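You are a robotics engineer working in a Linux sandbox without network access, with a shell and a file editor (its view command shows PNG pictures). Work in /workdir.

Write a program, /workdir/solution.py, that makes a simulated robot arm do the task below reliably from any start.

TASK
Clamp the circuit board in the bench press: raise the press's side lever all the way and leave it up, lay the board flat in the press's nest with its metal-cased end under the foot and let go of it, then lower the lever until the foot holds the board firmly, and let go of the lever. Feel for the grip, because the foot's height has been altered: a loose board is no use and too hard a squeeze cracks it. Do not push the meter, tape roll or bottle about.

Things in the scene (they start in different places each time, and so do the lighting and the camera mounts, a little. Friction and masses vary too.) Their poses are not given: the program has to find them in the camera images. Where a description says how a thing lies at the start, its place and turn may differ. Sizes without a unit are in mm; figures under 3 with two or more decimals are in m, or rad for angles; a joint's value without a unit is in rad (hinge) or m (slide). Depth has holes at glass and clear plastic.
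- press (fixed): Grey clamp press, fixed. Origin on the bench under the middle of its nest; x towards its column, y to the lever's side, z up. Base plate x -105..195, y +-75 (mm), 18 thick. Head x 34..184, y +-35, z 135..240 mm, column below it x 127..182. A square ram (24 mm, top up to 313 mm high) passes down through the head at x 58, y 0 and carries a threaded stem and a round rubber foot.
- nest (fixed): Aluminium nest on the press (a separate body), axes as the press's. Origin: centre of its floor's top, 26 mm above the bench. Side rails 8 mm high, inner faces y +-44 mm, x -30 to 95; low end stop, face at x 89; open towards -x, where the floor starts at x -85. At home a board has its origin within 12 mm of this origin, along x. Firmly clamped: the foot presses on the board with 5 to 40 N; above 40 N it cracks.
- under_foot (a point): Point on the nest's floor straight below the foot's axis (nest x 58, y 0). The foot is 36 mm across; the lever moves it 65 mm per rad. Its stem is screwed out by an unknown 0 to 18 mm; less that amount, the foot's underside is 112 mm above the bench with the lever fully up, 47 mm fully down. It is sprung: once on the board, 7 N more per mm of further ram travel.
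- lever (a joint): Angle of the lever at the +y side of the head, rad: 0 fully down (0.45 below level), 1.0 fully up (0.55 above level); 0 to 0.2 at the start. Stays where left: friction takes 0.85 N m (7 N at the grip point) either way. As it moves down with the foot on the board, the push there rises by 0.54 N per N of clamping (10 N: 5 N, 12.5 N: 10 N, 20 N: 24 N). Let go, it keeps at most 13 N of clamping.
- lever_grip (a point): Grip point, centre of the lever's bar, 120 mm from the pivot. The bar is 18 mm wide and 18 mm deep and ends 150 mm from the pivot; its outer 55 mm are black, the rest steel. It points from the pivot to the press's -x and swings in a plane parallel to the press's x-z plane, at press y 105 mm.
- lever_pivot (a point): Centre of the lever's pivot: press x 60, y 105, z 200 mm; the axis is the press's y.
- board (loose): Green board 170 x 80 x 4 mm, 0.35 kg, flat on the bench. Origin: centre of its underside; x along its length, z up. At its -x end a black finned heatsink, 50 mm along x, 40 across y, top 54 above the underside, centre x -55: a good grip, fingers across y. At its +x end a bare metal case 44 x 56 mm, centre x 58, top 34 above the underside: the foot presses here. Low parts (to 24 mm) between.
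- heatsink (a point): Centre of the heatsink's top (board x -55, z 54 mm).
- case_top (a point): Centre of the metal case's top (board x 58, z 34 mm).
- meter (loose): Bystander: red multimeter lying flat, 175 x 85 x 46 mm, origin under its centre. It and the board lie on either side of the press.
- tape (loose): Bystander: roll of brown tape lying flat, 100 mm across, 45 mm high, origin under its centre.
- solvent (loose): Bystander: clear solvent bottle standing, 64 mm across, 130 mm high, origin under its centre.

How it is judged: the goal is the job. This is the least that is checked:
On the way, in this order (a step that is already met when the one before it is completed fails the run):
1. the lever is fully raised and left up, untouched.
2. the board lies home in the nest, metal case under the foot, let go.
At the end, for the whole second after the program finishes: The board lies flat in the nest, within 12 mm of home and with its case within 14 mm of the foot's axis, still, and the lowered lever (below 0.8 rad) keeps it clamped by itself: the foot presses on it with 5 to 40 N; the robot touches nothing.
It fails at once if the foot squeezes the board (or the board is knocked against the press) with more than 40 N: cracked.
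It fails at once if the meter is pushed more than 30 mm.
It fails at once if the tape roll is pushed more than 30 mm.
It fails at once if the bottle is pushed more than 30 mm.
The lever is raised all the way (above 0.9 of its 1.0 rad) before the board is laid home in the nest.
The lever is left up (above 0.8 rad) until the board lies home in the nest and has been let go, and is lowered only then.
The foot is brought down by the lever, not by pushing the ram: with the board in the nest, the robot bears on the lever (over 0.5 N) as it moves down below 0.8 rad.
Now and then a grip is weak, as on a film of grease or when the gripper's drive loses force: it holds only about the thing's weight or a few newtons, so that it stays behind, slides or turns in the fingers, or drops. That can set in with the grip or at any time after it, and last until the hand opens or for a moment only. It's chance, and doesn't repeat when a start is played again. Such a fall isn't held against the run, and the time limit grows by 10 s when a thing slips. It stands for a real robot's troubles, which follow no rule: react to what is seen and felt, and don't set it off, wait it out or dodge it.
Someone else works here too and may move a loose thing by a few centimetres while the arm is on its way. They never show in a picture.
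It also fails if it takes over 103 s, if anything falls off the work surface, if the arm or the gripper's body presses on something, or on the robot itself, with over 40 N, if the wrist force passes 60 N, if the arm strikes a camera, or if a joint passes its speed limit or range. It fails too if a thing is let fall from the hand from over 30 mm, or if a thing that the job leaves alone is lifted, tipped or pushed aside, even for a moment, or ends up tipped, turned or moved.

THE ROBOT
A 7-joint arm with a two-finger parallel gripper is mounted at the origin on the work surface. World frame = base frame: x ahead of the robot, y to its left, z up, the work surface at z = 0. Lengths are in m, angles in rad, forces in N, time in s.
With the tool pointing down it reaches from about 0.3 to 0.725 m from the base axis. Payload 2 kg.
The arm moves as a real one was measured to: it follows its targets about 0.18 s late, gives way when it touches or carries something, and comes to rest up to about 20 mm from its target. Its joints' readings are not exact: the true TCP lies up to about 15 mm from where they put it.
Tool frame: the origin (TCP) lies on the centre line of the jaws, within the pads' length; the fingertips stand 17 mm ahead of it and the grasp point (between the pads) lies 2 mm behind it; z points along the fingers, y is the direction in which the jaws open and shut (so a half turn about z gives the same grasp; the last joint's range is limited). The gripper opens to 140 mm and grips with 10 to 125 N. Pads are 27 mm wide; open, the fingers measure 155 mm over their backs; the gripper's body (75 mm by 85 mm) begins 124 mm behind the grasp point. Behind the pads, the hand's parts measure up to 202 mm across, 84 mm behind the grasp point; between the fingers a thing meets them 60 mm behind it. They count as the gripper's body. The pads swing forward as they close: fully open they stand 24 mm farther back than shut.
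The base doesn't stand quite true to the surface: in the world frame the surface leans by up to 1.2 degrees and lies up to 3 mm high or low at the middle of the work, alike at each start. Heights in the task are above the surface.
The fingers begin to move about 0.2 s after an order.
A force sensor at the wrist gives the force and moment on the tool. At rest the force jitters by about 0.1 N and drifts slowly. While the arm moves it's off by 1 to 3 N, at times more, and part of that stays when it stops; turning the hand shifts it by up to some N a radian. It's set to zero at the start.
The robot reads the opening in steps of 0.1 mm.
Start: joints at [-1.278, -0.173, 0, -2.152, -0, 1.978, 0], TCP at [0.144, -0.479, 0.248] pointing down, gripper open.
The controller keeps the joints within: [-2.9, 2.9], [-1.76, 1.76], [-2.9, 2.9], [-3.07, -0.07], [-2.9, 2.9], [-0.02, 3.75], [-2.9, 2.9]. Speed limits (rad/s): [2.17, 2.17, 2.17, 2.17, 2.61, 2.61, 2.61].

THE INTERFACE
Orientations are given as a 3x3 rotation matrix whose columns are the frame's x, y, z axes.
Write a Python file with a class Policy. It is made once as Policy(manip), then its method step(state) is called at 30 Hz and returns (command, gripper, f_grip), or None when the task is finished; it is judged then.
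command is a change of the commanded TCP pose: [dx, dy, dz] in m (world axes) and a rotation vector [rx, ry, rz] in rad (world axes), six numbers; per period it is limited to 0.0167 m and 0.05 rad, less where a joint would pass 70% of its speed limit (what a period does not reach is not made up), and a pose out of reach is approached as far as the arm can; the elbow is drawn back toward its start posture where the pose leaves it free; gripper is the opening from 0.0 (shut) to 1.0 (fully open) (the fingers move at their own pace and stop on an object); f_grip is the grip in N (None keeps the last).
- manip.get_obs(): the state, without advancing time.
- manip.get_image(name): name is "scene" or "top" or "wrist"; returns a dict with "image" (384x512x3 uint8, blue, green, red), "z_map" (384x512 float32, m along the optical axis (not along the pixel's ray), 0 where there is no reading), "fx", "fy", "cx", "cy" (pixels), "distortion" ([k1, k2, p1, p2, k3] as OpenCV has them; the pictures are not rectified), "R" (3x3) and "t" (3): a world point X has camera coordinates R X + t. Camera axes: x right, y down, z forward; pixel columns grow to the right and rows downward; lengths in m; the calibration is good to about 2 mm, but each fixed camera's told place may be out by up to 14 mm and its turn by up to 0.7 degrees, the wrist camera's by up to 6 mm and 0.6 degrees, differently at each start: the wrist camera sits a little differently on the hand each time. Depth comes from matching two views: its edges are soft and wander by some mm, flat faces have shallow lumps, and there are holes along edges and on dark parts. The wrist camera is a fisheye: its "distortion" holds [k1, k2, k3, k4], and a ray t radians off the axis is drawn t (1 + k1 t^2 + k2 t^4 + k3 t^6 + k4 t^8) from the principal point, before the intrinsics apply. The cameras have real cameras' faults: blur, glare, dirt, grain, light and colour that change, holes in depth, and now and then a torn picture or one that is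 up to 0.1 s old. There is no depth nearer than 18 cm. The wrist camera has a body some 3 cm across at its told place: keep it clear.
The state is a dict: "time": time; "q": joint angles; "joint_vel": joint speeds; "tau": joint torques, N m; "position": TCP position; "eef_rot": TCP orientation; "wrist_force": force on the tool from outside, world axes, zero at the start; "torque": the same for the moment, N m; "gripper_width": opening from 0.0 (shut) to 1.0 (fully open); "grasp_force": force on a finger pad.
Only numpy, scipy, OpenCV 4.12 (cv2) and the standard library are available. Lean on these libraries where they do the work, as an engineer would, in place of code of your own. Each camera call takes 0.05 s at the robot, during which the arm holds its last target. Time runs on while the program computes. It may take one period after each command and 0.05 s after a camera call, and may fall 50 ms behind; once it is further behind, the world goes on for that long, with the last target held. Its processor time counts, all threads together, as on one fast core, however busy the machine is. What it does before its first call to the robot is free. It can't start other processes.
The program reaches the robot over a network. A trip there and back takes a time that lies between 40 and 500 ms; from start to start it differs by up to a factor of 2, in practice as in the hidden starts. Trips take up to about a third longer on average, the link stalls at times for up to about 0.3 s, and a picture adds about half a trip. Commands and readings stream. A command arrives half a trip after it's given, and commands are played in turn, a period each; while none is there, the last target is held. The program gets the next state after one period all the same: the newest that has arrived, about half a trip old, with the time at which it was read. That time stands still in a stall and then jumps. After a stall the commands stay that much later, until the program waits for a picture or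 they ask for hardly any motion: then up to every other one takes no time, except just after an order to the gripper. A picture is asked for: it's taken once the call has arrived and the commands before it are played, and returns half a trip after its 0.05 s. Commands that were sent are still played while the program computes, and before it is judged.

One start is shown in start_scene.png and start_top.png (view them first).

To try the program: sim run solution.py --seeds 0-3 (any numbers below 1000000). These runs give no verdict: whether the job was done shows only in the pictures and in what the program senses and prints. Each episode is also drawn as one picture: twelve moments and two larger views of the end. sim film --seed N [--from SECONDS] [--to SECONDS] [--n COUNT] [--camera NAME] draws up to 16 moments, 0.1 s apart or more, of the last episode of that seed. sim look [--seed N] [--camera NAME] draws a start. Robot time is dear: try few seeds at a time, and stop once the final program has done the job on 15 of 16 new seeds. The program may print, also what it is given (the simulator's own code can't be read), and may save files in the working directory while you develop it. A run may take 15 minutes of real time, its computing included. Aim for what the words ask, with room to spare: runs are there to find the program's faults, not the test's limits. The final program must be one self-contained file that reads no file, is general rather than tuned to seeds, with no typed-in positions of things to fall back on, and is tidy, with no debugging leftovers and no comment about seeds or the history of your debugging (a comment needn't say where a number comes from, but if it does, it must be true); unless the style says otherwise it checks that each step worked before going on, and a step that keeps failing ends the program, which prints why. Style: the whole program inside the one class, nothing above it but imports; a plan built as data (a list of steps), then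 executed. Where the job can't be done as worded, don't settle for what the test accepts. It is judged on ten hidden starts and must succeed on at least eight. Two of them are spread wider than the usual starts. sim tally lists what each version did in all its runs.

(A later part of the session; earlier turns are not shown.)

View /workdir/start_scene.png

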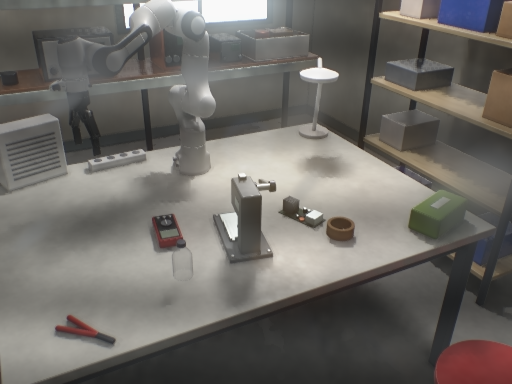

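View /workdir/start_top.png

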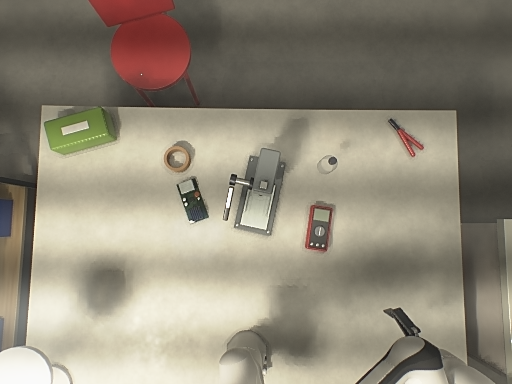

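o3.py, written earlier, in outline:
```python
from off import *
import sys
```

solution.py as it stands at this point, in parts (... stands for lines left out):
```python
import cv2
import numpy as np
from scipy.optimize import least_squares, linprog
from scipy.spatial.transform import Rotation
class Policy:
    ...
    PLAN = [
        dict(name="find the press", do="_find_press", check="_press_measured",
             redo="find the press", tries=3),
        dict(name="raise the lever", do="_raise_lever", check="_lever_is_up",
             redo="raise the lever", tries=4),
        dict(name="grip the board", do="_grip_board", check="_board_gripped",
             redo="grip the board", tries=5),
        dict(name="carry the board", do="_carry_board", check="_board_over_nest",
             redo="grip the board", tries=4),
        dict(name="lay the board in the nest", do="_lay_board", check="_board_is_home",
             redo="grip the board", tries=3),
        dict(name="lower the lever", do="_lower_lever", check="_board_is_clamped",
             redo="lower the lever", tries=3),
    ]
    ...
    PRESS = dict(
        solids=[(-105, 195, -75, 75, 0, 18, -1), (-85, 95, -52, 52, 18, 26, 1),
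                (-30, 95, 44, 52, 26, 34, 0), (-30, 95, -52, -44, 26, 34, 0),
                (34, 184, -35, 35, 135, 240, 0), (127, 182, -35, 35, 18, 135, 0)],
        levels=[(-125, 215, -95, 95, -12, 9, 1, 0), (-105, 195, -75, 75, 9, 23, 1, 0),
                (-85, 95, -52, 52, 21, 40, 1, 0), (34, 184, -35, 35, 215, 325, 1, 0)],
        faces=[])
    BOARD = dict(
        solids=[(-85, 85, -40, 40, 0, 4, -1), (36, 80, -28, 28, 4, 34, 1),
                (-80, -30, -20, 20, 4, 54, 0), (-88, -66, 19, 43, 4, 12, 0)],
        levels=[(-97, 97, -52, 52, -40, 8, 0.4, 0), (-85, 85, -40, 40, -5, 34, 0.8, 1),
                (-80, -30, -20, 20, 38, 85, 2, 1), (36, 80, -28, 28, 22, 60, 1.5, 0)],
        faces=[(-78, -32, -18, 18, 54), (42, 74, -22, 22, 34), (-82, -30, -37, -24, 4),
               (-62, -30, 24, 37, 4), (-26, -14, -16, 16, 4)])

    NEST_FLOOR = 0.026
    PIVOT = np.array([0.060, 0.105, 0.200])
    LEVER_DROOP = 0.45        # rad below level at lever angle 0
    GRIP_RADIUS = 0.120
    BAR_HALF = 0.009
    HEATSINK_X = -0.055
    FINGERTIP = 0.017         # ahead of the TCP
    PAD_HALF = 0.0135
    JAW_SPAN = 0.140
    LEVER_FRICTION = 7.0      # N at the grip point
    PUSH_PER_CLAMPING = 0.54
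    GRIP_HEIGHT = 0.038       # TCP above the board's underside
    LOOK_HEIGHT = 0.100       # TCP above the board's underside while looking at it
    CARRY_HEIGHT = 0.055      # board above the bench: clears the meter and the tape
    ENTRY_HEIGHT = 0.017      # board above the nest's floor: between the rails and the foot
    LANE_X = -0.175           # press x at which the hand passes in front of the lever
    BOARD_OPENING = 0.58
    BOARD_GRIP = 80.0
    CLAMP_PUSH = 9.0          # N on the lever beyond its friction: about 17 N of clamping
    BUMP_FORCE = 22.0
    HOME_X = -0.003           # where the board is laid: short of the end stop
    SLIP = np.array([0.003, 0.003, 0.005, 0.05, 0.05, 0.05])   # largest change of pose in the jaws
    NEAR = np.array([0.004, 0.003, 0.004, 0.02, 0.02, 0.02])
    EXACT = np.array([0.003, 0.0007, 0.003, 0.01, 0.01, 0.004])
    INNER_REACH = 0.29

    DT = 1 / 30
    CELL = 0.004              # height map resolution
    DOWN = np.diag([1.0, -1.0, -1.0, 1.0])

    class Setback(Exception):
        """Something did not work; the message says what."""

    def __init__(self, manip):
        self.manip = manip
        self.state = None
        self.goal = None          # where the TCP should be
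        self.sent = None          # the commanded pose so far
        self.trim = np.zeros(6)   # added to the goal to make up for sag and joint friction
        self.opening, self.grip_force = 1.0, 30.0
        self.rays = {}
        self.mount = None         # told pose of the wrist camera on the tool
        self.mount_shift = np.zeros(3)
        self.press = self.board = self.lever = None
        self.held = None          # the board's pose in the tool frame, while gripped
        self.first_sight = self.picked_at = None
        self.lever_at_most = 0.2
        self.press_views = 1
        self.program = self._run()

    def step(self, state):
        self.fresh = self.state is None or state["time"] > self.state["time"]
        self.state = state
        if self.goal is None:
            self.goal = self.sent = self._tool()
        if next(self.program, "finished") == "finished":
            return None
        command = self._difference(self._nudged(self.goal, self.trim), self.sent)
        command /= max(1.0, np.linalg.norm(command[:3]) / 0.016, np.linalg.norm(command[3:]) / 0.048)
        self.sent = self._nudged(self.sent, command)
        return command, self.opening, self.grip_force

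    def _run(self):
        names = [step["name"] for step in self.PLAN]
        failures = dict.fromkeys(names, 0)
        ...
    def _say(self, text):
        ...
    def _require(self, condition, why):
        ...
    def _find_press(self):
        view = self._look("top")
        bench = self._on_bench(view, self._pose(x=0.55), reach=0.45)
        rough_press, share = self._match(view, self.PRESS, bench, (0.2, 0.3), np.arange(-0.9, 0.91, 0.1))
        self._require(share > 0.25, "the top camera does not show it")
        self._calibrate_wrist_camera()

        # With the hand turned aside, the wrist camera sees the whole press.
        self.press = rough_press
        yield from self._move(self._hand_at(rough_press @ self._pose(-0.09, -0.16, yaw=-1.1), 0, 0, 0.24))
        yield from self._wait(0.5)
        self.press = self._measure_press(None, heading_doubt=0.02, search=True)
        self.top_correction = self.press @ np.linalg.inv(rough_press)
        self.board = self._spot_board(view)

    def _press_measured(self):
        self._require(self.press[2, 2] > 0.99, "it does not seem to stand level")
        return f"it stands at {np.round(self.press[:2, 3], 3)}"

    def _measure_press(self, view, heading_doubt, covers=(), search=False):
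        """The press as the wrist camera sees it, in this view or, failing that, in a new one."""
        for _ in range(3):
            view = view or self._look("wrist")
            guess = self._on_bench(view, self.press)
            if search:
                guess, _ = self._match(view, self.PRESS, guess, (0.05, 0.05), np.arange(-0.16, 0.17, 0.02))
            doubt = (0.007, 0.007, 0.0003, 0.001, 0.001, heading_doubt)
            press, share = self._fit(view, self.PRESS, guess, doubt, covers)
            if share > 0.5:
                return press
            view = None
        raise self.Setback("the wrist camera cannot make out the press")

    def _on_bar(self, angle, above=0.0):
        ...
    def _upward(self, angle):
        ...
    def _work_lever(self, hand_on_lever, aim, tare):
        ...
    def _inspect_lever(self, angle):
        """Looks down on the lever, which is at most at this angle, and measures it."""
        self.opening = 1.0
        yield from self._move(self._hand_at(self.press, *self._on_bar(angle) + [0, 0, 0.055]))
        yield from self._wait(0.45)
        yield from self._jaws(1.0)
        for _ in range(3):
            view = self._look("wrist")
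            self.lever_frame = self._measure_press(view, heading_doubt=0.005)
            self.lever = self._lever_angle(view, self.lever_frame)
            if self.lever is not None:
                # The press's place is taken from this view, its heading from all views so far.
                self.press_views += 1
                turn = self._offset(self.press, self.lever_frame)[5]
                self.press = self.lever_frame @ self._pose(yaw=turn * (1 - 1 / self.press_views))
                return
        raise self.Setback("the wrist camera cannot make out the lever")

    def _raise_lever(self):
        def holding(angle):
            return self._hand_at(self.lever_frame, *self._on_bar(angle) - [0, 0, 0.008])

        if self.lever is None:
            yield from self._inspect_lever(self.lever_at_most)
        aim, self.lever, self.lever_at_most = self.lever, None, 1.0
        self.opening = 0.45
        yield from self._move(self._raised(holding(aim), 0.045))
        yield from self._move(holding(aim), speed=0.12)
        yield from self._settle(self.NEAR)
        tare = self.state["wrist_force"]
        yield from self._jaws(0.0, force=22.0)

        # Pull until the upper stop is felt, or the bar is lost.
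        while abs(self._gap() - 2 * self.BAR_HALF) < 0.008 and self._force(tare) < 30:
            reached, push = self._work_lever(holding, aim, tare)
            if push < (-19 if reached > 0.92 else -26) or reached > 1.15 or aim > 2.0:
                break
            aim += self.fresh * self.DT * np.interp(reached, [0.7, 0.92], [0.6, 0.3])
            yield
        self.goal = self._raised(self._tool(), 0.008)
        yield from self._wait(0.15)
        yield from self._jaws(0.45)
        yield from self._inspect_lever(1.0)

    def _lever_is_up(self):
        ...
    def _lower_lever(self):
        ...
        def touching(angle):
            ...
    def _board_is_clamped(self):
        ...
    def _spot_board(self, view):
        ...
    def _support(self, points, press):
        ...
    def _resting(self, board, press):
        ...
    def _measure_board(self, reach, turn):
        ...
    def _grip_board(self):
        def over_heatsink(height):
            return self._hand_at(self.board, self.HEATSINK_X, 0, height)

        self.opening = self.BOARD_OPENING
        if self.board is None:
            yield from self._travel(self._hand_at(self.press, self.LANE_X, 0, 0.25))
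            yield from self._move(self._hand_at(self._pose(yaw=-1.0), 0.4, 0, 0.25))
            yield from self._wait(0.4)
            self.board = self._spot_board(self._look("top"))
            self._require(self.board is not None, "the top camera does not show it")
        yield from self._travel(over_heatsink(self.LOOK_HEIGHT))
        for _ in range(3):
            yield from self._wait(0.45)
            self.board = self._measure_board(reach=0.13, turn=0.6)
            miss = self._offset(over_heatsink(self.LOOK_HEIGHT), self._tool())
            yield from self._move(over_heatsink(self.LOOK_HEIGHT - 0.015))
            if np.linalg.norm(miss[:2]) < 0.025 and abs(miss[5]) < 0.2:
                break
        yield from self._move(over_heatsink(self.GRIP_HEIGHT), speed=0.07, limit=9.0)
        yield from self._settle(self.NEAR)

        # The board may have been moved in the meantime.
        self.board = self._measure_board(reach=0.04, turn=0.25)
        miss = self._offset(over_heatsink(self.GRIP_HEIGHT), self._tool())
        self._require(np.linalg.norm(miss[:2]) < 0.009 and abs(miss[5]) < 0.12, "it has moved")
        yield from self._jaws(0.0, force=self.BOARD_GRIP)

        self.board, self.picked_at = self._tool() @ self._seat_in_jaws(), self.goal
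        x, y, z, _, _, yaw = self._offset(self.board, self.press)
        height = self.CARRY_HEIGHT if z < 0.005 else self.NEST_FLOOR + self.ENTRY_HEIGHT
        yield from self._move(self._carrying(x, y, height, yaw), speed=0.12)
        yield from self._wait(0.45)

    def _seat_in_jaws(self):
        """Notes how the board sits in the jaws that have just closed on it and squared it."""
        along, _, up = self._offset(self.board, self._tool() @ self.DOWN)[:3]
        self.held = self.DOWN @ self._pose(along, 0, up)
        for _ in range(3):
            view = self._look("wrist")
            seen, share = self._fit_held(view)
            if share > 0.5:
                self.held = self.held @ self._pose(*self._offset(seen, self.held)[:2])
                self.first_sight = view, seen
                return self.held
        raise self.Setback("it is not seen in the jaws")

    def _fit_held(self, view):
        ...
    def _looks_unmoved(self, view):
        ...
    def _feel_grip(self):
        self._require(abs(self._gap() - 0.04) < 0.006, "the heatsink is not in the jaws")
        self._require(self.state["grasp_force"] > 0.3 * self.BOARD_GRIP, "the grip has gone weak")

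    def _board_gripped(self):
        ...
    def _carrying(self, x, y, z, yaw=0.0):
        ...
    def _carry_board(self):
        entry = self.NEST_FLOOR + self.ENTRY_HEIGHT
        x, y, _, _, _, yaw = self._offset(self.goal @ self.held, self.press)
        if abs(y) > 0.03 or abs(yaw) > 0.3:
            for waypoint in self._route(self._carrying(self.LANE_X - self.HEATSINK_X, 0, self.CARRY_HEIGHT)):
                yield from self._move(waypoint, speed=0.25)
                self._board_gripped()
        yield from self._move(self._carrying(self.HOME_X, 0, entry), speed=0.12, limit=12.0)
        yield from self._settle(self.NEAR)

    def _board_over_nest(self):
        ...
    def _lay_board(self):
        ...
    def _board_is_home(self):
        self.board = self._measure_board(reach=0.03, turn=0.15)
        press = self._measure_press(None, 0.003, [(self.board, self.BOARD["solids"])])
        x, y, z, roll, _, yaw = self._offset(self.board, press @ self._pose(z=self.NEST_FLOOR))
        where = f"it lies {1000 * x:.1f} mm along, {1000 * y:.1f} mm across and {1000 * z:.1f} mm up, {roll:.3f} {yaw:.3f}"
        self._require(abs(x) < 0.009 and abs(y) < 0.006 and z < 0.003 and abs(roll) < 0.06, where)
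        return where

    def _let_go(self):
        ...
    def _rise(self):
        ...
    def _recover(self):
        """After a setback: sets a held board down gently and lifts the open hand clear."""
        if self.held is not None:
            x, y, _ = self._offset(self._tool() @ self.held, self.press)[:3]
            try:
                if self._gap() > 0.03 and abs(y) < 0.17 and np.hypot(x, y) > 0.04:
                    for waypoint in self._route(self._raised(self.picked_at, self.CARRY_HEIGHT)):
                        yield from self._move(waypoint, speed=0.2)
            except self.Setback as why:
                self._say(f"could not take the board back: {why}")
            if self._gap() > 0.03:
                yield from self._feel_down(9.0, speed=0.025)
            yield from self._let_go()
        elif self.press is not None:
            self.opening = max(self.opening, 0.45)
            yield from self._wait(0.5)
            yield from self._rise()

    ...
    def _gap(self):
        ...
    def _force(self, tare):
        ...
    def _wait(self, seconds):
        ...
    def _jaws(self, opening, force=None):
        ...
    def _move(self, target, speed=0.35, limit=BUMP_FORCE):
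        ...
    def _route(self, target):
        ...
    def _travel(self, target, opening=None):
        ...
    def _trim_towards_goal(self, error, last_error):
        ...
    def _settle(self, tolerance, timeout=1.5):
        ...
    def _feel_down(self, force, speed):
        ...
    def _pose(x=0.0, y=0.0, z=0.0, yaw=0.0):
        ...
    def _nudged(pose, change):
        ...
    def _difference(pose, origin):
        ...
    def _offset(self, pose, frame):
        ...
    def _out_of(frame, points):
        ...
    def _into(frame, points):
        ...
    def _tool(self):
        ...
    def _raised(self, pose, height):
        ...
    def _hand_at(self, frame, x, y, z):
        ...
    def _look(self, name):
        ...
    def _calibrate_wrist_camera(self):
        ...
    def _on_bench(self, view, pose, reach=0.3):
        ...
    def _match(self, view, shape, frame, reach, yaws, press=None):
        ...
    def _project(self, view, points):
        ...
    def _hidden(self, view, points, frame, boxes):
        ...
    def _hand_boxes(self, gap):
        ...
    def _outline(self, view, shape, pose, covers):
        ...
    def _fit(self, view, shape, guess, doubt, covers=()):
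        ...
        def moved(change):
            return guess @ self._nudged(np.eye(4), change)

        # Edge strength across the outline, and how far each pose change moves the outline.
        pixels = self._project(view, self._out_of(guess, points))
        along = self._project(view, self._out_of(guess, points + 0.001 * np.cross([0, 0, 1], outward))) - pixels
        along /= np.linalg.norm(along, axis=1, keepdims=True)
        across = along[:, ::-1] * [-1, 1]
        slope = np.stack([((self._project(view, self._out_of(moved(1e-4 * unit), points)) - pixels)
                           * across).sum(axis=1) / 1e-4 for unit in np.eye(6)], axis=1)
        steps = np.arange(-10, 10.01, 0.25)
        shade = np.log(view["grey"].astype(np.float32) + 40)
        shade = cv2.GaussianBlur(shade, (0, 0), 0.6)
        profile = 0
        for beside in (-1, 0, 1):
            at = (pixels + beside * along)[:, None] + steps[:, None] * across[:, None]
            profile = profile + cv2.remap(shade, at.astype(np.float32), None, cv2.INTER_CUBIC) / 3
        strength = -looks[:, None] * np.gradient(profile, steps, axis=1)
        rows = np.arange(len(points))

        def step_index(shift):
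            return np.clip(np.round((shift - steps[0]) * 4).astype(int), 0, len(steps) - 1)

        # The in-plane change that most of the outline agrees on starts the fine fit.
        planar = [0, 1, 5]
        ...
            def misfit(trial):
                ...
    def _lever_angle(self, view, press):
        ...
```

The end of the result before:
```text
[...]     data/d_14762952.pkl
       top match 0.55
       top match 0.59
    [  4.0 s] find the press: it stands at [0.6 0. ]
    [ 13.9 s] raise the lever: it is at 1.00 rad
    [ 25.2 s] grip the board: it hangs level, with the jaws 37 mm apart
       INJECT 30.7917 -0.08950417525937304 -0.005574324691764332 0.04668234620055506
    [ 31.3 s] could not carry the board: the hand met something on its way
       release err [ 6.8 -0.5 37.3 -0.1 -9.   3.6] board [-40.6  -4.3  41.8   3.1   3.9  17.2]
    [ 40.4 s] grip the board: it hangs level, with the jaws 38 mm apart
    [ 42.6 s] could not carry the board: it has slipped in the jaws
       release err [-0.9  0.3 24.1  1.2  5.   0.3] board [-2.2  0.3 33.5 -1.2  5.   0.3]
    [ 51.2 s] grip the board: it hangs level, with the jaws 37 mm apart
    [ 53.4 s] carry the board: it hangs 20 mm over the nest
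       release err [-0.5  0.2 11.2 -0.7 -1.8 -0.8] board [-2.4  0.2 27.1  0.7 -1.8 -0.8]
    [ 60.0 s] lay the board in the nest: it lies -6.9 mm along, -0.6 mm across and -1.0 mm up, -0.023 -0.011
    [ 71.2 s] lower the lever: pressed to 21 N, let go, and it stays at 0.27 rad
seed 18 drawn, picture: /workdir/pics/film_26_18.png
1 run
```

```bash
cd /workdir; cat > o4.py <<'E'
from o3 import *
out=[]
for f in sorted(glob.glob('data/d_*'))[2:]:
    log,fits,msgs,tops=pickle.load(open(f,'rb')); p=Policy(M())
    tl=[t for t,m in msgs if m.startswith('lay the')]
    if not tl: continue
    tc=[t for t,m in msgs if m.startswith('carry the')][-1]; tg=[t for t,m in msgs if m.startswith('grip the')][-1]
    H=[x for x in fits if x[1]=='BOARD' and x[4][1]==0.0015 and x[0]<=tg][-1]
    P=[x for x in fits if x[1]=='PRESS' and x[0]<=tc][-1]; v=pts(p,P[2])
    held=np.linalg.inv(H[2]['tool'])@H[6]
    B,q=p._fit(v,p.BOARD,v['tool']@held,(.003,.003,.001,.002,.005,.001))
    rel=[l for l in log if l['time']<tl[-1] and 'feel' in (l['where'] or [''])[-1]][-1]; p.state=rel; pred=p._tool()@held
    FB=[x for x in fits if x[1]=='BOARD' and x[0]<=tl[-1]][-1]; FP=[x for x in fits if x[1]=='PRESS' and x[0]<=tl[-1]][-1]
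    w=pts(p,FP[2]); cov=[(FB[6],p.BOARD['solids'])]
    PP,_=p._fit(w,p.PRESS,FP[6],(.003,.003,.0003,.001,.001,.02),cov)
    g=pred.copy(); g[:3,:3]=PP[:3,:3]; g[2,3]=PP[2,3]+.026
    BB,qq=p._fit(w,p.BOARD,g,(.003,.003,.0005,.002,.002,.02))
    at=lambda T,x:T@p._pose(x)
    o=lambda A,B_:np.array([p._into(B_,at(A,x)[:3,3])[1] for x in(-.07,.085)])*1e3
    print(f[7:15],'y1 %.1f yh %.1f'%(p._offset(held,p.DOWN)[1]*1e3,p._offset(B,v['tool']@p.DOWN)[1]*1e3),'pred/hoverP',o(pred,P[6]),'final/pred',o(BB,pred),'finalP/hoverP',o(PP,P[6]),'final/finalP',o(BB,PP),round(qq,2))
    out.append(draw(p,w,[(p.PRESS,PP,cov,(0,0,255)),(p.BOARD,BB,(),(0,255,255))],(220,160,315,265),4))
out=out[-15:]; out+=[0*out[0]]*(-len(out)%5)
cv2.imwrite('m0.png',np.vstack([np.hstack(out[i:i+5]) for i in range(0,len(out),5)]))
E
python3 o4.py
```

View /workdir/m0.png

```text
13962550 y1 0.3 yh 0.3 pred/hoverP [1.9 1.6] final/pred [0.  0.9] finalP/hoverP [-0.3  2.4] final/finalP [2.3 0. ] 0.76
13962553 y1 0.8 yh 0.8 pred/hoverP [0.4 0.3] final/pred [-1.2  1. ] finalP/hoverP [-1.2 -2.4] final/finalP [0.3 3.7] 0.57
14082439 y1 0.5 yh 0.6 pred/hoverP [1.2 1.6] final/pred [-2.8  2. ] finalP/hoverP [-0.9 -0. ] final/finalP [-0.7  3.6] 0.87
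14082533 y1 0.6 yh 0.5 pred/hoverP [0.1 0.1] final/pred [-0.4 -3.1] finalP/hoverP [-0.1  0.7] final/finalP [-0.2 -3.6] 0.93
14082580 y1 0.7 yh 0.6 pred/hoverP [-0.4 -0.7] final/pred [-0.7  3.9] finalP/hoverP [-0.2 -1.8] final/finalP [-0.9  5.1] 0.77
14082653 y1 1.5 yh 1.3 pred/hoverP [0.8 0.4] final/pred [-3.   6.6] finalP/hoverP [-0.6 -0.1] final/finalP [-1.6  7.1] 0.71
14122595 y1 0.1 yh -0.7 pred/hoverP [ 0.1 -0.2] final/pred [-2.1  0.1] finalP/hoverP [-1.5 -7.5] final/finalP [-0.8  7.1] 0.8
14124279 y1 0.6 yh 0.5 pred/hoverP [-0.4 -0.6] final/pred [0.  1.2] finalP/hoverP [ 0.3 -0. ] final/finalP [-0.6  0.6] 0.78
14124896 y1 1.2 yh 1.1 pred/hoverP [0.4 0.8] final/pred [-1.2 -0.1] finalP/hoverP [ 0.1 -1.5] final/finalP [-0.9  2.2] 0.8
14126527 y1 1.1 yh 0.8 pred/hoverP [-1.2 -1.7] final/pred [-1.4 -2.1] finalP/hoverP [-0.4  1.3] final/finalP [-2.1 -5.1] 0.98
14289637 y1 1.2 yh 1.1 pred/hoverP [1.7 4. ] final/pred [-3.6 -0.5] finalP/hoverP [-1.   2.3] final/finalP [-0.9  1.2] 0.75
14384180 y1 0.1 yh 0.1 pred/hoverP [0.2 0.1] final/pred [-0.9  3.3] finalP/hoverP [0.4 0.8] final/finalP [-1.1  2.7] 0.78
14597320 y1 0.9 yh 0.8 pred/hoverP [5.9 5.3] final/pred [-2.9 -1.5] finalP/hoverP [-0.1 -0.2] final/finalP [3.2 4. ] 0.79
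14641650 y1 1.5 yh 1.6 pred/hoverP [0.6 0.3] final/pred [-2.2 -3.7] finalP/hoverP [-0.6  2.4] final/finalP [-1.  -5.7] 0.8
14701875 y1 1.4 yh 0.6 pred/hoverP [-0.2 -0.3] final/pred [-2.7 -1.9] finalP/hoverP [0.1 1.4] final/finalP [-3.  -3.7] 0.97
14762952 y1 0.4 yh 0.7 pred/hoverP [0.2 0.2] final/pred [-0.7 -1.9] finalP/hoverP [-0.4 -0.8] final/finalP [-0.1 -0.9] 0.85
```

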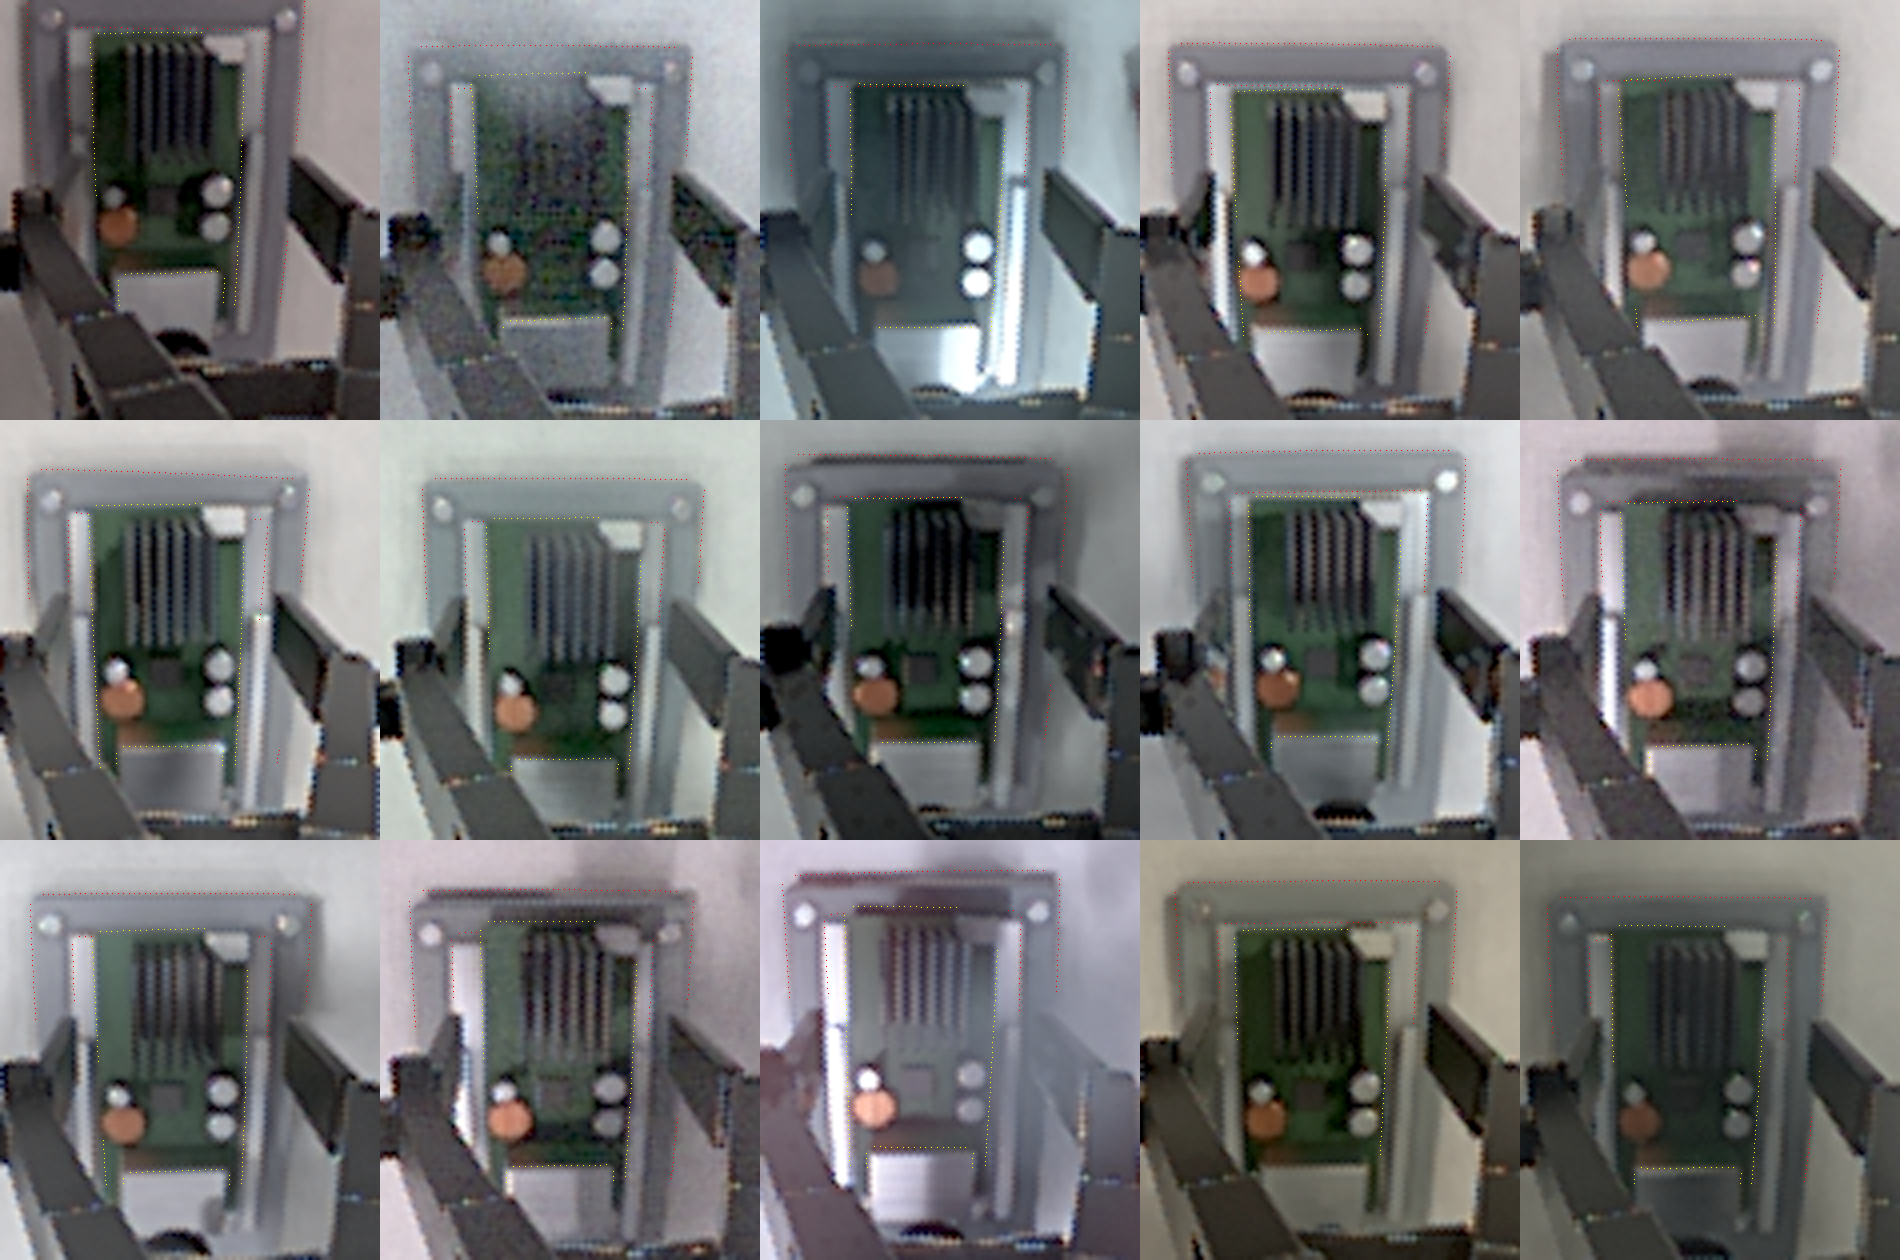

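```bash
cd /workdir; cp solution.py s_old.py; python3 - <<'E'
s=open('solution.py').read()
def rep(a,b):
    global s
    assert s.count(a)==1,(a,s.count(a)); s=s.replace(a,b)
rep("""        shade = np.log(view["grey"].astype(np.float32) + 40)
        shade = cv2.GaussianBlur(shade, (0, 0), 0.6)
""","""        grey = view["grey"].astype(np.float32)
        shade = cv2.GaussianBlur(grey, (0, 0), 0.6)
""")
rep("""        strength = -looks[:, None] * np.gradient(profile, steps, axis=1)
""","""        strength = -looks[:, None] * np.gradient(profile, steps, axis=1) / (profile.mean(axis=1, keepdims=True) + 40)
""")
rep("""        grey = view["grey"].astype(np.float32)
        shade = cv2.GaussianBlur(grey, (0, 0), 0.6)
""","""        shade = cv2.GaussianBlur(view["grey"].astype(np.float32), (0, 0), 0.6)
""")
rep("HOME_X = -0.003 ","HOME_X = -0.004 ")
rep("abs(x) < 0.009 and","abs(x) < 0.011 and")
open('solution.py','w').write(s)
E
cat > o5.py <<'E'
from o3 import *
import s_old
R={}
for f in sorted(glob.glob('data/d_*'))[2:]:
    log,fits,msgs,tops=pickle.load(open(f,'rb')); p=Policy(M()); po=s_old.Policy(M())
    for x in fits:
        v=pts(p,x[2]); sh=getattr(p,x[1])
        if x[7]<.5: continue
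        r=[]
        for P in (po,p):
            T,q=P._fit(v,sh,x[3],x[4],x[5]); r.append((q,p._offset(T,v['tool']@p.DOWN)[1]*1e3,T))
        k=(x[1],x[4][1],x[4][5]); R.setdefault(k,[]).append([r[0][0],r[1][0],r[0][1],r[1][1],*(p._offset(r[1][2],r[0][2])[[0,1,5]]*1e3)])
np.set_printoptions(precision=2)
for k,a in R.items(): a=np.array(a); print(k,len(a),'\n  mean',a.mean(0),'\n  std ',a.std(0),'\n  min ',a.min(0))
E
python3 o5.py
```

```text
('PRESS', 0.007, 0.02) 17 
  mean [  0.83   0.81 156.18 156.13  -0.08   0.05  -0.18] 
  std  [ 0.09  0.09 13.37 13.31  0.33  0.2   1.18] 
  min  [  0.55   0.54 123.05 123.08  -0.46  -0.53  -1.9 ]
('PRESS', 0.007, 0.005) 51 
  mean [   0.88    0.88 -101.38 -101.41   -0.11   -0.03    0.11] 
  std  [0.07 0.08 5.28 5.25 0.32 0.12 1.5 ] 
  min  [   0.71    0.68 -114.12 -114.15   -0.78   -0.45   -5.7 ]
('BOARD', 0.005, 0.07) 85 
  mean [ 0.9   0.91  1.37  1.58 -0.51  0.21  4.49] 
  std  [0.09 0.11 6.66 6.59 1.43 0.5  8.72] 
  min  [  0.63   0.6  -16.1  -16.02  -9.46  -0.48 -13.09]
('BOARD', 0.0015, 0.004) 90 
  mean [ 0.96  0.95  0.62  0.48 -0.45 -0.14  0.14] 
  std  [0.05 0.08 0.73 0.77 0.49 0.21 0.86] 
  min  [ 0.77  0.68 -0.76 -0.75 -1.71 -0.79 -2.58]
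('PRESS', 0.007, 0.003) 20 
  mean [ 0.83  0.84  0.41  0.41 -0.26  0.   -0.23] 
  std  [0.08 0.08 4.2  4.13 0.42 0.22 2.53] 
  min  [ 0.68  0.67 -8.54 -8.55 -1.96 -0.61 -7.22]
('PRESS', 0.007, 0.001) 34 
  mean [ 0.81  0.81  2.71  2.71 -0.21 -0.   -0.03] 
  std  [0.12 0.11 1.86 1.83 0.71 0.07 0.21] 
  min  [ 0.58  0.53 -0.83 -0.88 -4.1  -0.19 -0.86]
('BOARD', np.float64(0.0025), np.float64(0.035)) 47 
  mean [ 0.91  0.93  0.27  0.34 -0.22  0.07  1.88] 
  std  [0.08 0.1  6.13 6.11 0.5  0.19 4.03] 
  min  [  0.66   0.64 -16.02 -16.1   -1.54  -0.3   -6.78]
```

```bash
cd /workdir; python3 - <<'E'
s=open('solution.py').read()
def rep(a,b):
    global s
    assert s.count(a)==1,(a,s.count(a)); s=s.replace(a,b)
def between(a,b,t):
    global s
    i=s.index(a); j=s.index(b,i); s=s[:i]+t+s[j:]
between("    NEST_FLOOR = 0.026","    class Setback",'''    # The press, the board and the gripper.
    NEST_FLOOR = 0.026
    PIVOT = np.array([0.060, 0.105, 0.200])
    LEVER_DROOP = 0.45         # rad below level at lever angle 0
    LEVER_FRICTION = 7.0       # N at the grip point
    PUSH_PER_CLAMPING = 0.54
    GRIP_RADIUS = 0.120
    BAR_HALF = 0.009
    HEATSINK_X = -0.055
    HEATSINK_WIDTH = 0.040
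    FINGERTIP = 0.017          # ahead of the TCP
    PAD_HALF = 0.0135
    JAW_SPAN = 0.140
    INNER_REACH = 0.29

    # How the job is done.
    GRIP_HEIGHT = 0.038        # TCP above the board's underside
    LOOK_HEIGHT = 0.100        # the same, while looking at the board
    CARRY_HEIGHT = 0.055       # board above the bench: clears the meter and the tape
    ENTRY_HEIGHT = 0.043       # board above the bench: between the rails and the raised foot
    LANE_X = -0.175            # press x at which the hand passes in front of the lever
    HOME_X = -0.004            # midway between the end stop and the back of the home range
    LEVER_OPENING = 0.45
    BOARD_OPENING = 0.58
    BOARD_GRIP = 80.0          # N
    CLAMP_PUSH = 9.0           # N on the lever beyond its friction: about 17 N of clamping
    BUMP_FORCE = 22.0          # N that end a free move

    # Tolerances along and about x, y and z.
    NEAR = np.array([0.004, 0.003, 0.004, 0.02, 0.02, 0.02])
    EXACT = np.array([0.003, 0.0007, 0.003, 0.01, 0.01, 0.004])
    SLIP = np.array([0.003, 0.003, 0.005, 0.05, 0.05, 0.05])

    DT = 1 / 30
    LAG = 0.45                 # s until the arm has caught up with its goal
    CELL = 0.004               # height map resolution
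    DOWN = np.diag([1.0, -1.0, -1.0, 1.0])

''')
between("    def __init__","    def step",'''    def __init__(self, manip):
        self.manip = manip
        self.state = None
        self.fresh = True              # False while the link stalls
        self.goal = None               # where the TCP should be
        self.sent = None               # the pose commanded so far
        self.trim = np.zeros(6)        # added to the goal to make up for sag and joint friction
        self.opening, self.grip_force = 1.0, 30.0

        self.rays = {}
        self.mount = None              # told pose of the wrist camera on the tool
        self.mount_shift = np.zeros(3)
        self.top_correction = None     # from the top camera's world to the wrist camera's

        self.press = None
        self.press_views = 1
        self.lever_frame = None        # the press as seen from above the lever
        self.lever = None              # its angle, or None until it has been seen at rest
        self.lever_at_most = 0.2
        self.clamping = 0.0
        self.board = None              # where it lies, or None if it is lost
        self.held = None               # its pose in the tool frame, while gripped
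        self.first_sight = None        # wrist view and pose seen as the jaws closed on it
        self.picked_at = None
        self.program = self._run()

''')
s=s.replace("self.NEST_FLOOR + self.ENTRY_HEIGHT","self.ENTRY_HEIGHT")
s=s.replace("self._wait(0.45)","self._wait(self.LAG)").replace("self._wait(0.5)","self._wait(self.LAG)").replace("self._wait(0.4)","self._wait(self.LAG)")
s=s.replace("self.opening = 0.45","self.opening = self.LEVER_OPENING").replace("self._jaws(0.45)","self._jaws(self.LEVER_OPENING)").replace("max(self.opening, 0.45)","max(self.opening, self.LEVER_OPENING)")
rep("self._gap() - 0.04)","self._gap() - self.HEATSINK_WIDTH)")
rep("        entry = self.ENTRY_HEIGHT\n","")
rep("self.HOME_X, 0, entry)","self.HOME_X, 0, self.ENTRY_HEIGHT)")
rep("yield from self._move(self._hand_at(self.press, *self._on_bar(angle) + [0, 0, 0.055]))","yield from self._travel(self._hand_at(self.press, *self._on_bar(angle) + [0, 0, 0.055]))")
rep("            if share > 0.5:\n                return press","            if share > 0.4:\n                return press")
rep('share > 0.25, "the top camera','share > 0.2, "the top camera')
rep('''x, y, z, roll, _, yaw = self._offset(self.board, press''','''x, y, z, roll, _, _ = self._offset(self.board, press''')
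rep('''f"it lies {1000 * x:.1f} mm along, {1000 * y:.1f} mm across and {1000 * z:.1f} mm up, {roll:.3f} {yaw:.3f}"''','''f"it lies {1000 * x:.0f} mm along, {1000 * y:.0f} mm across and {1000 * z:.0f} mm up from home"''')
rep('''f"it stands at {np.round(self.press[:2, 3], 3)}"''','''f"it stands at x {self.press[0, 3]:.3f}, y {self.press[1, 3]:.3f}"''')
open('solution.py','w').write(s)
E
sed -n 95,470p solution.py; awk 'length>115' solution.py
```

```text
        self.goal = None               # where the TCP should be
        self.sent = None               # the pose commanded so far
        self.trim = np.zeros(6)        # added to the goal to make up for sag and joint friction
        self.opening, self.grip_force = 1.0, 30.0

        self.rays = {}
        self.mount = None              # told pose of the wrist camera on the tool
        self.mount_shift = np.zeros(3)
        self.top_correction = None     # from the top camera's world to the wrist camera's

        self.press = None
        self.press_views = 1
        self.lever_frame = None        # the press as seen from above the lever
        self.lever = None              # its angle, or None until it has been seen at rest
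        self.lever_at_most = 0.2
        self.clamping = 0.0
        self.board = None              # where it lies, or None if it is lost
        self.held = None               # its pose in the tool frame, while gripped
        self.first_sight = None        # wrist view and pose seen as the jaws closed on it
        self.picked_at = None
        self.program = self._run()

    def step(self, state):
        self.fresh = self.state is None or state["time"] > self.state["time"]
        self.state = state
        if self.goal is None:
            self.goal = self.sent = self._tool()
        if next(self.program, "finished") == "finished":
            return None
        command = self._difference(self._nudged(self.goal, self.trim), self.sent)
        command /= max(1.0, np.linalg.norm(command[:3]) / 0.016, np.linalg.norm(command[3:]) / 0.048)
        self.sent = self._nudged(self.sent, command)
        return command, self.opening, self.grip_force

    def _run(self):
        names = [step["name"] for step in self.PLAN]
        failures = dict.fromkeys(names, 0)
        index = 0
        while index < len(self.PLAN):
            step = self.PLAN[index]
            try:
                yield from getattr(self, step["do"])()
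                self._say(f"{step['name']}: {getattr(self, step['check'])()}")
                index += 1
            except self.Setback as why:
                failures[step["name"]] += 1
                self._say(f"could not {step['name']}: {why}")
                yield from self._recover()
                if failures[step["name"]] >= step["tries"]:
                    self._say(f"giving up: '{step['name']}' failed {step['tries']} times")
                    return
                index = names.index(step["redo"])

    def _say(self, text):
        print(f"[{self.state['time']:5.1f} s] {text}")

    def _require(self, condition, why):
        if not condition:
            raise self.Setback(why)

    # ------------------------------------------------------------------ the press and its lever

    def _find_press(self):
        view = self._look("top")
        bench = self._on_bench(view, self._pose(x=0.55), reach=0.45)
        rough_press, share = self._match(view, self.PRESS, bench, (0.2, 0.3), np.arange(-0.9, 0.91, 0.1))
        self._require(share > 0.2, "the top camera does not show it")
        self._calibrate_wrist_camera()

        # With the hand turned aside, the wrist camera sees the whole press.
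        self.press = rough_press
        yield from self._move(self._hand_at(rough_press @ self._pose(-0.09, -0.16, yaw=-1.1), 0, 0, 0.24))
        yield from self._wait(self.LAG)
        self.press = self._measure_press(None, heading_doubt=0.02, search=True)
        self.top_correction = self.press @ np.linalg.inv(rough_press)
        self.board = self._spot_board(view)

    def _press_measured(self):
        self._require(self.press[2, 2] > 0.99, "it does not seem to stand level")
        return f"it stands at x {self.press[0, 3]:.3f}, y {self.press[1, 3]:.3f}"

    def _measure_press(self, view, heading_doubt, covers=(), search=False):
        """The press as the wrist camera sees it, in this view or, failing that, in a new one."""
        for _ in range(3):
            view = view or self._look("wrist")
            guess = self._on_bench(view, self.press)
            if search:
                guess, _ = self._match(view, self.PRESS, guess, (0.05, 0.05), np.arange(-0.16, 0.17, 0.02))
            doubt = (0.007, 0.007, 0.0003, 0.001, 0.001, heading_doubt)
            press, share = self._fit(view, self.PRESS, guess, doubt, covers)
            if share > 0.4:
                return press
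            view = None
        raise self.Setback("the wrist camera cannot make out the press")

    def _on_bar(self, angle, above=0.0):
        """The lever's grip point, or a point that far off its upper side, in the press frame."""
        slope = angle - self.LEVER_DROOP
        outward = np.array([-np.cos(slope), 0, np.sin(slope)])
        return self.PIVOT + self.GRIP_RADIUS * outward + above * self._upward(angle)

    def _upward(self, angle):
        """The way the lever's bar moves as it rises, in the press frame."""
        return np.array([np.sin(angle - self.LEVER_DROOP), 0, np.cos(angle - self.LEVER_DROOP)])

    def _work_lever(self, hand_on_lever, aim, tare):
        """Draws the hand along the lever's arc towards the angle `aim`.

        The arm gives way under load, so its goal leads it along the arc's tangent.
        Returns the angle that the hand has reached and the lever's upward push on it.
        """
        angles = np.linspace(-0.4, 1.4, 10)
        heights = [hand_on_lever(angle)[2, 3] for angle in angles]
        reached = np.interp(self.state["position"][2], heights, angles)
        upward = self.lever_frame[:3, :3] @ self._upward(reached)
        self.goal = hand_on_lever(reached)
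        self.goal[:3, 3] += (aim - reached) * self.GRIP_RADIUS * upward
        return reached, (self.state["wrist_force"] - tare) @ upward

    def _inspect_lever(self, angle):
        """Looks down on the lever, which is at most at this angle, and measures it."""
        self.opening = 1.0
        yield from self._travel(self._hand_at(self.press, *self._on_bar(angle) + [0, 0, 0.055]))
        yield from self._wait(self.LAG)
        yield from self._jaws(1.0)
        for _ in range(3):
            view = self._look("wrist")
            self.lever_frame = self._measure_press(view, heading_doubt=0.005)
            self.lever = self._lever_angle(view, self.lever_frame)
            if self.lever is not None:
                # The press's place is taken from this view, its heading from all views so far.
                self.press_views += 1
                turn = self._offset(self.press, self.lever_frame)[5]
                self.press = self.lever_frame @ self._pose(yaw=turn * (1 - 1 / self.press_views))
                return
        raise self.Setback("the wrist camera cannot make out the lever")

    def _raise_lever(self):
        def holding(angle):
            return self._hand_at(self.lever_frame, *self._on_bar(angle) - [0, 0, 0.008])

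        if self.lever is None:
            yield from self._inspect_lever(self.lever_at_most)
        aim, self.lever, self.lever_at_most = self.lever, None, 1.0
        self.opening = self.LEVER_OPENING
        yield from self._move(self._raised(holding(aim), 0.045))
        yield from self._move(holding(aim), speed=0.12)
        yield from self._settle(self.NEAR)
        tare = self.state["wrist_force"]
        yield from self._jaws(0.0, force=22.0)

        # Pull until the upper stop is felt, or the bar is lost.
        while abs(self._gap() - 2 * self.BAR_HALF) < 0.008 and self._force(tare) < 30:
            reached, push = self._work_lever(holding, aim, tare)
            if push < (-19 if reached > 0.92 else -26) or reached > 1.15 or aim > 2.0:
                break
            aim += self.fresh * self.DT * np.interp(reached, [0.7, 0.92], [0.6, 0.3])
            yield
        self.goal = self._raised(self._tool(), 0.008)
        yield from self._wait(0.15)
        yield from self._jaws(self.LEVER_OPENING)
        yield from self._inspect_lever(1.0)

    def _lever_is_up(self):
        self._require(self.lever > 0.94, f"it stayed at {self.lever:.2f} rad")
        return f"it is at {self.lever:.2f} rad"

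    def _lower_lever(self):
        """Presses the lever down with the shut fingertips until the foot is felt to bear."""
        def touching(angle):
            # The hand leans back so that the same edge of the fingertips bears all the way.
            edge = self._nudged(np.eye(4), np.r_[self._on_bar(angle, self.BAR_HALF), 0, -0.35, 0])
            return self._hand_at(self.lever_frame @ edge, self.PAD_HALF, 0, self.FINGERTIP)

        if self.lever is None:
            yield from self._inspect_lever(1.0)
        start, self.lever = self.lever, None
        aim = start + 0.12
        yield from self._travel(self._raised(touching(aim), 0.045), opening=0.0)
        yield from self._move(touching(aim), speed=0.1)
        yield from self._settle(self.NEAR)
        yield from self._jaws(0.0, force=60.0)
        tare = self.state["wrist_force"]

        pushes, free_pushes = [], []
        while True:
            reached, push = self._work_lever(touching, aim, tare)
            pushes.append(push)
            if 0.55 < reached < min(0.8, start - 0.1):
                free_pushes.append(push)
            friction = np.clip(np.median(free_pushes), 5.0, 9.5) if free_pushes else self.LEVER_FRICTION
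            wanted = friction + self.CLAMP_PUSH - np.median(pushes[-3:])
            if wanted <= 0 or reached < 0.05 or aim < -0.8 or self._force(tare) > 28:
                break
            aim -= self.fresh * self.DT * min(np.interp(reached, [0.55, 0.75], [0.22, 0.4]),
                                              np.interp(wanted, [1, 7, 9], [0.07, 0.22, 0.4]))
            yield
        for _ in range(12):
            yield
            pushes.append(self._work_lever(touching, aim, tare)[1])
        self.clamping = (np.median(pushes[-8:]) - friction) / self.PUSH_PER_CLAMPING
        yield from self._move(self._raised(touching(reached), 0.02), speed=0.12, limit=np.inf)
        yield from self._move(self._raised(touching(start), 0.02), limit=np.inf)
        yield from self._inspect_lever(start)

    def _board_is_clamped(self):
        self._require(0.1 < self.lever < 0.56, f"it is at {self.lever:.2f} rad, where the foot is not on the case")
        self._require(self.clamping > 10, f"the foot was felt to press with only {self.clamping:.0f} N")
        return f"pressed to {self.clamping:.0f} N, let go, and it stays at {self.lever:.2f} rad"

    # ------------------------------------------------------------------ the board

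    def _spot_board(self, view):
        """The board's rough pose from the top camera, or None."""
        bench = self._on_bench(view, self._pose(x=0.5), reach=0.45)
        press = np.linalg.inv(self.top_correction) @ self.press
        board, share = self._match(view, self.BOARD, bench, (0.26, 0.54), np.arange(-1.5, 1.51, 0.15), press)
        return self._resting(self.top_correction @ board, self.press) if share > 0.25 else None

    def _support(self, points, press):
        """Height of the press's low parts under each point; 0 over the bench."""
        x, y, _ = 1000 * self._into(press, points).T
        height = np.zeros(len(points))
        for x0, x1, y0, y1, _, top, _ in self.PRESS["solids"][:4]:
            height[(x > x0) & (x < x1) & (y > y0) & (y < y1)] = top / 1000
        return height

    def _resting(self, board, press):
        """Takes a board pose at bench level and lifts and tilts it to rest on what is under it."""
        underside = np.mgrid[-0.08:0.081:0.008, -0.036:0.037:0.004, :1].reshape(3, -1).T
        support = self._support(self._out_of(board, underside), press)
        if not support.any():
            return board
        planes = np.c_[underside[:, :2], np.ones(len(underside))]
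        along, across, height = linprog([0, 0, 1], A_ub=-planes, b_ub=-support, bounds=(None, None)).x
        return board @ self._nudged(np.eye(4), np.array([0, 0, height, np.arctan(across), -np.arctan(along), 0]))

    def _measure_board(self, reach, turn):
        """Finds the board, lying on the bench or on the press, near where it was last known."""
        for _ in range(3):
            view = self._look("wrist")
            flat, confirmed = self._match(view, self.BOARD, self._on_bench(view, self.board), (reach, reach),
                                          np.arange(-turn, turn + 0.01, 0.05), self.press)
            guesses = [self._resting(flat, self.press)]
            tilt = 0.003 if guesses[0] is flat else 0.04
            if np.linalg.norm(self._offset(self.board, flat)[:2]) < 0.012 and guesses[0] is not flat:
                guesses.append(self.board)
            doubt = np.array([0.004, 0.005, 0.1 * tilt + 0.001, tilt, tilt, 0.07])
            rough = [self._fit(view, self.BOARD, guess, doubt)[0] for guess in guesses]
            board, share = max((self._fit(view, self.BOARD, guess, doubt / 2) for guess in rough), key=lambda fit: fit[1])
            if confirmed > 0.15 and share > 0.5:
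                return board
        self.board = None
        raise self.Setback("the board is not where it was")

    def _grip_board(self):
        def over_heatsink(height):
            return self._hand_at(self.board, self.HEATSINK_X, 0, height)

        self.opening = self.BOARD_OPENING
        if self.board is None:
            yield from self._travel(self._hand_at(self.press, self.LANE_X, 0, 0.25))
            yield from self._move(self._hand_at(self._pose(yaw=-1.0), 0.4, 0, 0.25))
            yield from self._wait(self.LAG)
            self.board = self._spot_board(self._look("top"))
            self._require(self.board is not None, "the top camera does not show it")
        yield from self._travel(over_heatsink(self.LOOK_HEIGHT))
        for _ in range(3):
            yield from self._wait(self.LAG)
            self.board = self._measure_board(reach=0.13, turn=0.6)
            miss = self._offset(over_heatsink(self.LOOK_HEIGHT), self._tool())
            yield from self._move(over_heatsink(self.LOOK_HEIGHT - 0.015))
            if np.linalg.norm(miss[:2]) < 0.025 and abs(miss[5]) < 0.2:
                break
        yield from self._move(over_heatsink(self.GRIP_HEIGHT), speed=0.07, limit=9.0)
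        yield from self._settle(self.NEAR)

        # The board may have been moved in the meantime.
        self.board = self._measure_board(reach=0.04, turn=0.25)
        miss = self._offset(over_heatsink(self.GRIP_HEIGHT), self._tool())
        self._require(np.linalg.norm(miss[:2]) < 0.009 and abs(miss[5]) < 0.12, "it has moved")
        yield from self._jaws(0.0, force=self.BOARD_GRIP)

        self.board, self.picked_at = self._tool() @ self._seat_in_jaws(), self.goal
        x, y, z, _, _, yaw = self._offset(self.board, self.press)
        height = self.CARRY_HEIGHT if z < 0.005 else self.ENTRY_HEIGHT
        yield from self._move(self._carrying(x, y, height, yaw), speed=0.12)
        yield from self._wait(self.LAG)

    def _seat_in_jaws(self):
        """Notes how the board sits in the jaws that have just closed on it and squared it."""
        along, _, up = self._offset(self.board, self._tool() @ self.DOWN)[:3]
        self.held = self.DOWN @ self._pose(along, 0, up)
        for _ in range(3):
            view = self._look("wrist")
            seen, share = self._fit_held(view)
            if share > 0.5:
                self.held = self.held @ self._pose(*self._offset(seen, self.held)[:2])
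                self.first_sight = view, seen
                return self.held
        raise self.Setback("it is not seen in the jaws")

    def _fit_held(self, view):
        board, share = self._fit(view, self.BOARD, view["tool"] @ self.held,
                                 (0.003, 0.0015, 0.003, 0.005, 0.025, 0.004))
        return np.linalg.inv(view["tool"]) @ board, share

    def _looks_unmoved(self, view):
        """Whether the low parts between the fingers are pictured where they were at first."""
        first = self.first_sight[0]
        corners = np.array([[-0.018, 0.008, 0.02], [0.028, 0.032, 0.02]])
        pixels = np.round(self._project(first, self._out_of(first["tool"] @ self.held, corners))).astype(int)
        (left, top), (right, bottom), slack = pixels.min(axis=0), pixels.max(axis=0), 5
        then = first["grey"][top:bottom, left:right]
        now = view["grey"][top - slack:bottom + slack, left - slack:right + slack]
        _, likeness, _, place = cv2.minMaxLoc(cv2.matchTemplate(now, then, cv2.TM_CCOEFF_NORMED))
        return likeness > 0.7 and place == (slack, slack)

    def _feel_grip(self):
        self._require(abs(self._gap() - self.HEATSINK_WIDTH) < 0.006, "the heatsink is not in the jaws")
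        self._require(self.state["grasp_force"] > 0.3 * self.BOARD_GRIP, "the grip has gone weak")

    def _board_gripped(self):
        """The board has not slipped if its parts or its outline are still seen in place."""
        for _ in range(3):
            self._feel_grip()
            view = self._look("wrist")
            if self._looks_unmoved(view):
                break
            seen, share = self._fit_held(view)
            if share > 0.7 and (abs(self._offset(seen, self.first_sight[1])) < self.SLIP).all():
                break
        else:
            raise self.Setback("it has slipped in the jaws")
        return f"it hangs level, with the jaws {1000 * self._gap():.0f} mm apart"

    def _carrying(self, x, y, z, yaw=0.0):
        """The tool pose that puts the held board level at this place in the press frame."""
        return self.press @ self._pose(x, y, z, yaw) @ np.linalg.inv(self.held)

    def _carry_board(self):
        x, y, _, _, _, yaw = self._offset(self.goal @ self.held, self.press)
        if abs(y) > 0.03 or abs(yaw) > 0.3:
            for waypoint in self._route(self._carrying(self.LANE_X - self.HEATSINK_X, 0, self.CARRY_HEIGHT)):
                yield from self._move(waypoint, speed=0.25)
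                self._board_gripped()
        yield from self._move(self._carrying(self.HOME_X, 0, self.ENTRY_HEIGHT), speed=0.12, limit=12.0)
        yield from self._settle(self.NEAR)

    def _board_over_nest(self):
        """Measures the press again from where the board is to be laid."""
        self._board_gripped()
        covers = [(self._tool() @ self.held, self.BOARD["solids"])]
        changes = [self._difference(self._measure_press(None, 0.001, covers), self.press) for _ in range(3)]
        self.press = self._nudged(self.press, np.median(changes, axis=0))
        x, y, z = self._offset(self._tool() @ self.held, self.press)[:3]
        self._require(np.hypot(x, y) < 0.025, "it is not over the nest")
        return f"it hangs {1000 * (z - self.NEST_FLOOR):.0f} mm over the nest"

    def _lay_board(self):
        """Lowers the board; if it lands too high it is on a rail, and is tried a little aside."""
        for back, aside in ((0, 0), (0.002, 0.0035), (0.002, -0.0035)):
            yield from self._move(self._carrying(self.HOME_X - back, aside, self.ENTRY_HEIGHT - 0.003))
            yield from self._settle(self.EXACT, timeout=3.0)
            yield from self._feel_down(5.5, speed=0.014)
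            height = self._offset(self._tool() @ self.held, self.press)[2] - self.NEST_FLOOR
            if height < 0.003:
                yield from self._let_go()
                return
            self._say(f"the board touched down {1000 * height:.0f} mm too high")
            self._board_gripped()
        raise self.Setback("it does not go down between the rails")

    def _board_is_home(self):
        self.board = self._measure_board(reach=0.03, turn=0.15)
        press = self._measure_press(None, 0.003, [(self.board, self.BOARD["solids"])])
            board, share = max((self._fit(view, self.BOARD, guess, doubt / 2) for guess in rough), key=lambda fit: fit[1])
        strength = -looks[:, None] * np.gradient(profile, steps, axis=1) / (profile.mean(axis=1, keepdims=True) + 40)
                depths = (self._into(self._nudged(np.eye(4), trial), nearby[on_face])[:, 2] - level[on_face]) / 0.004
```

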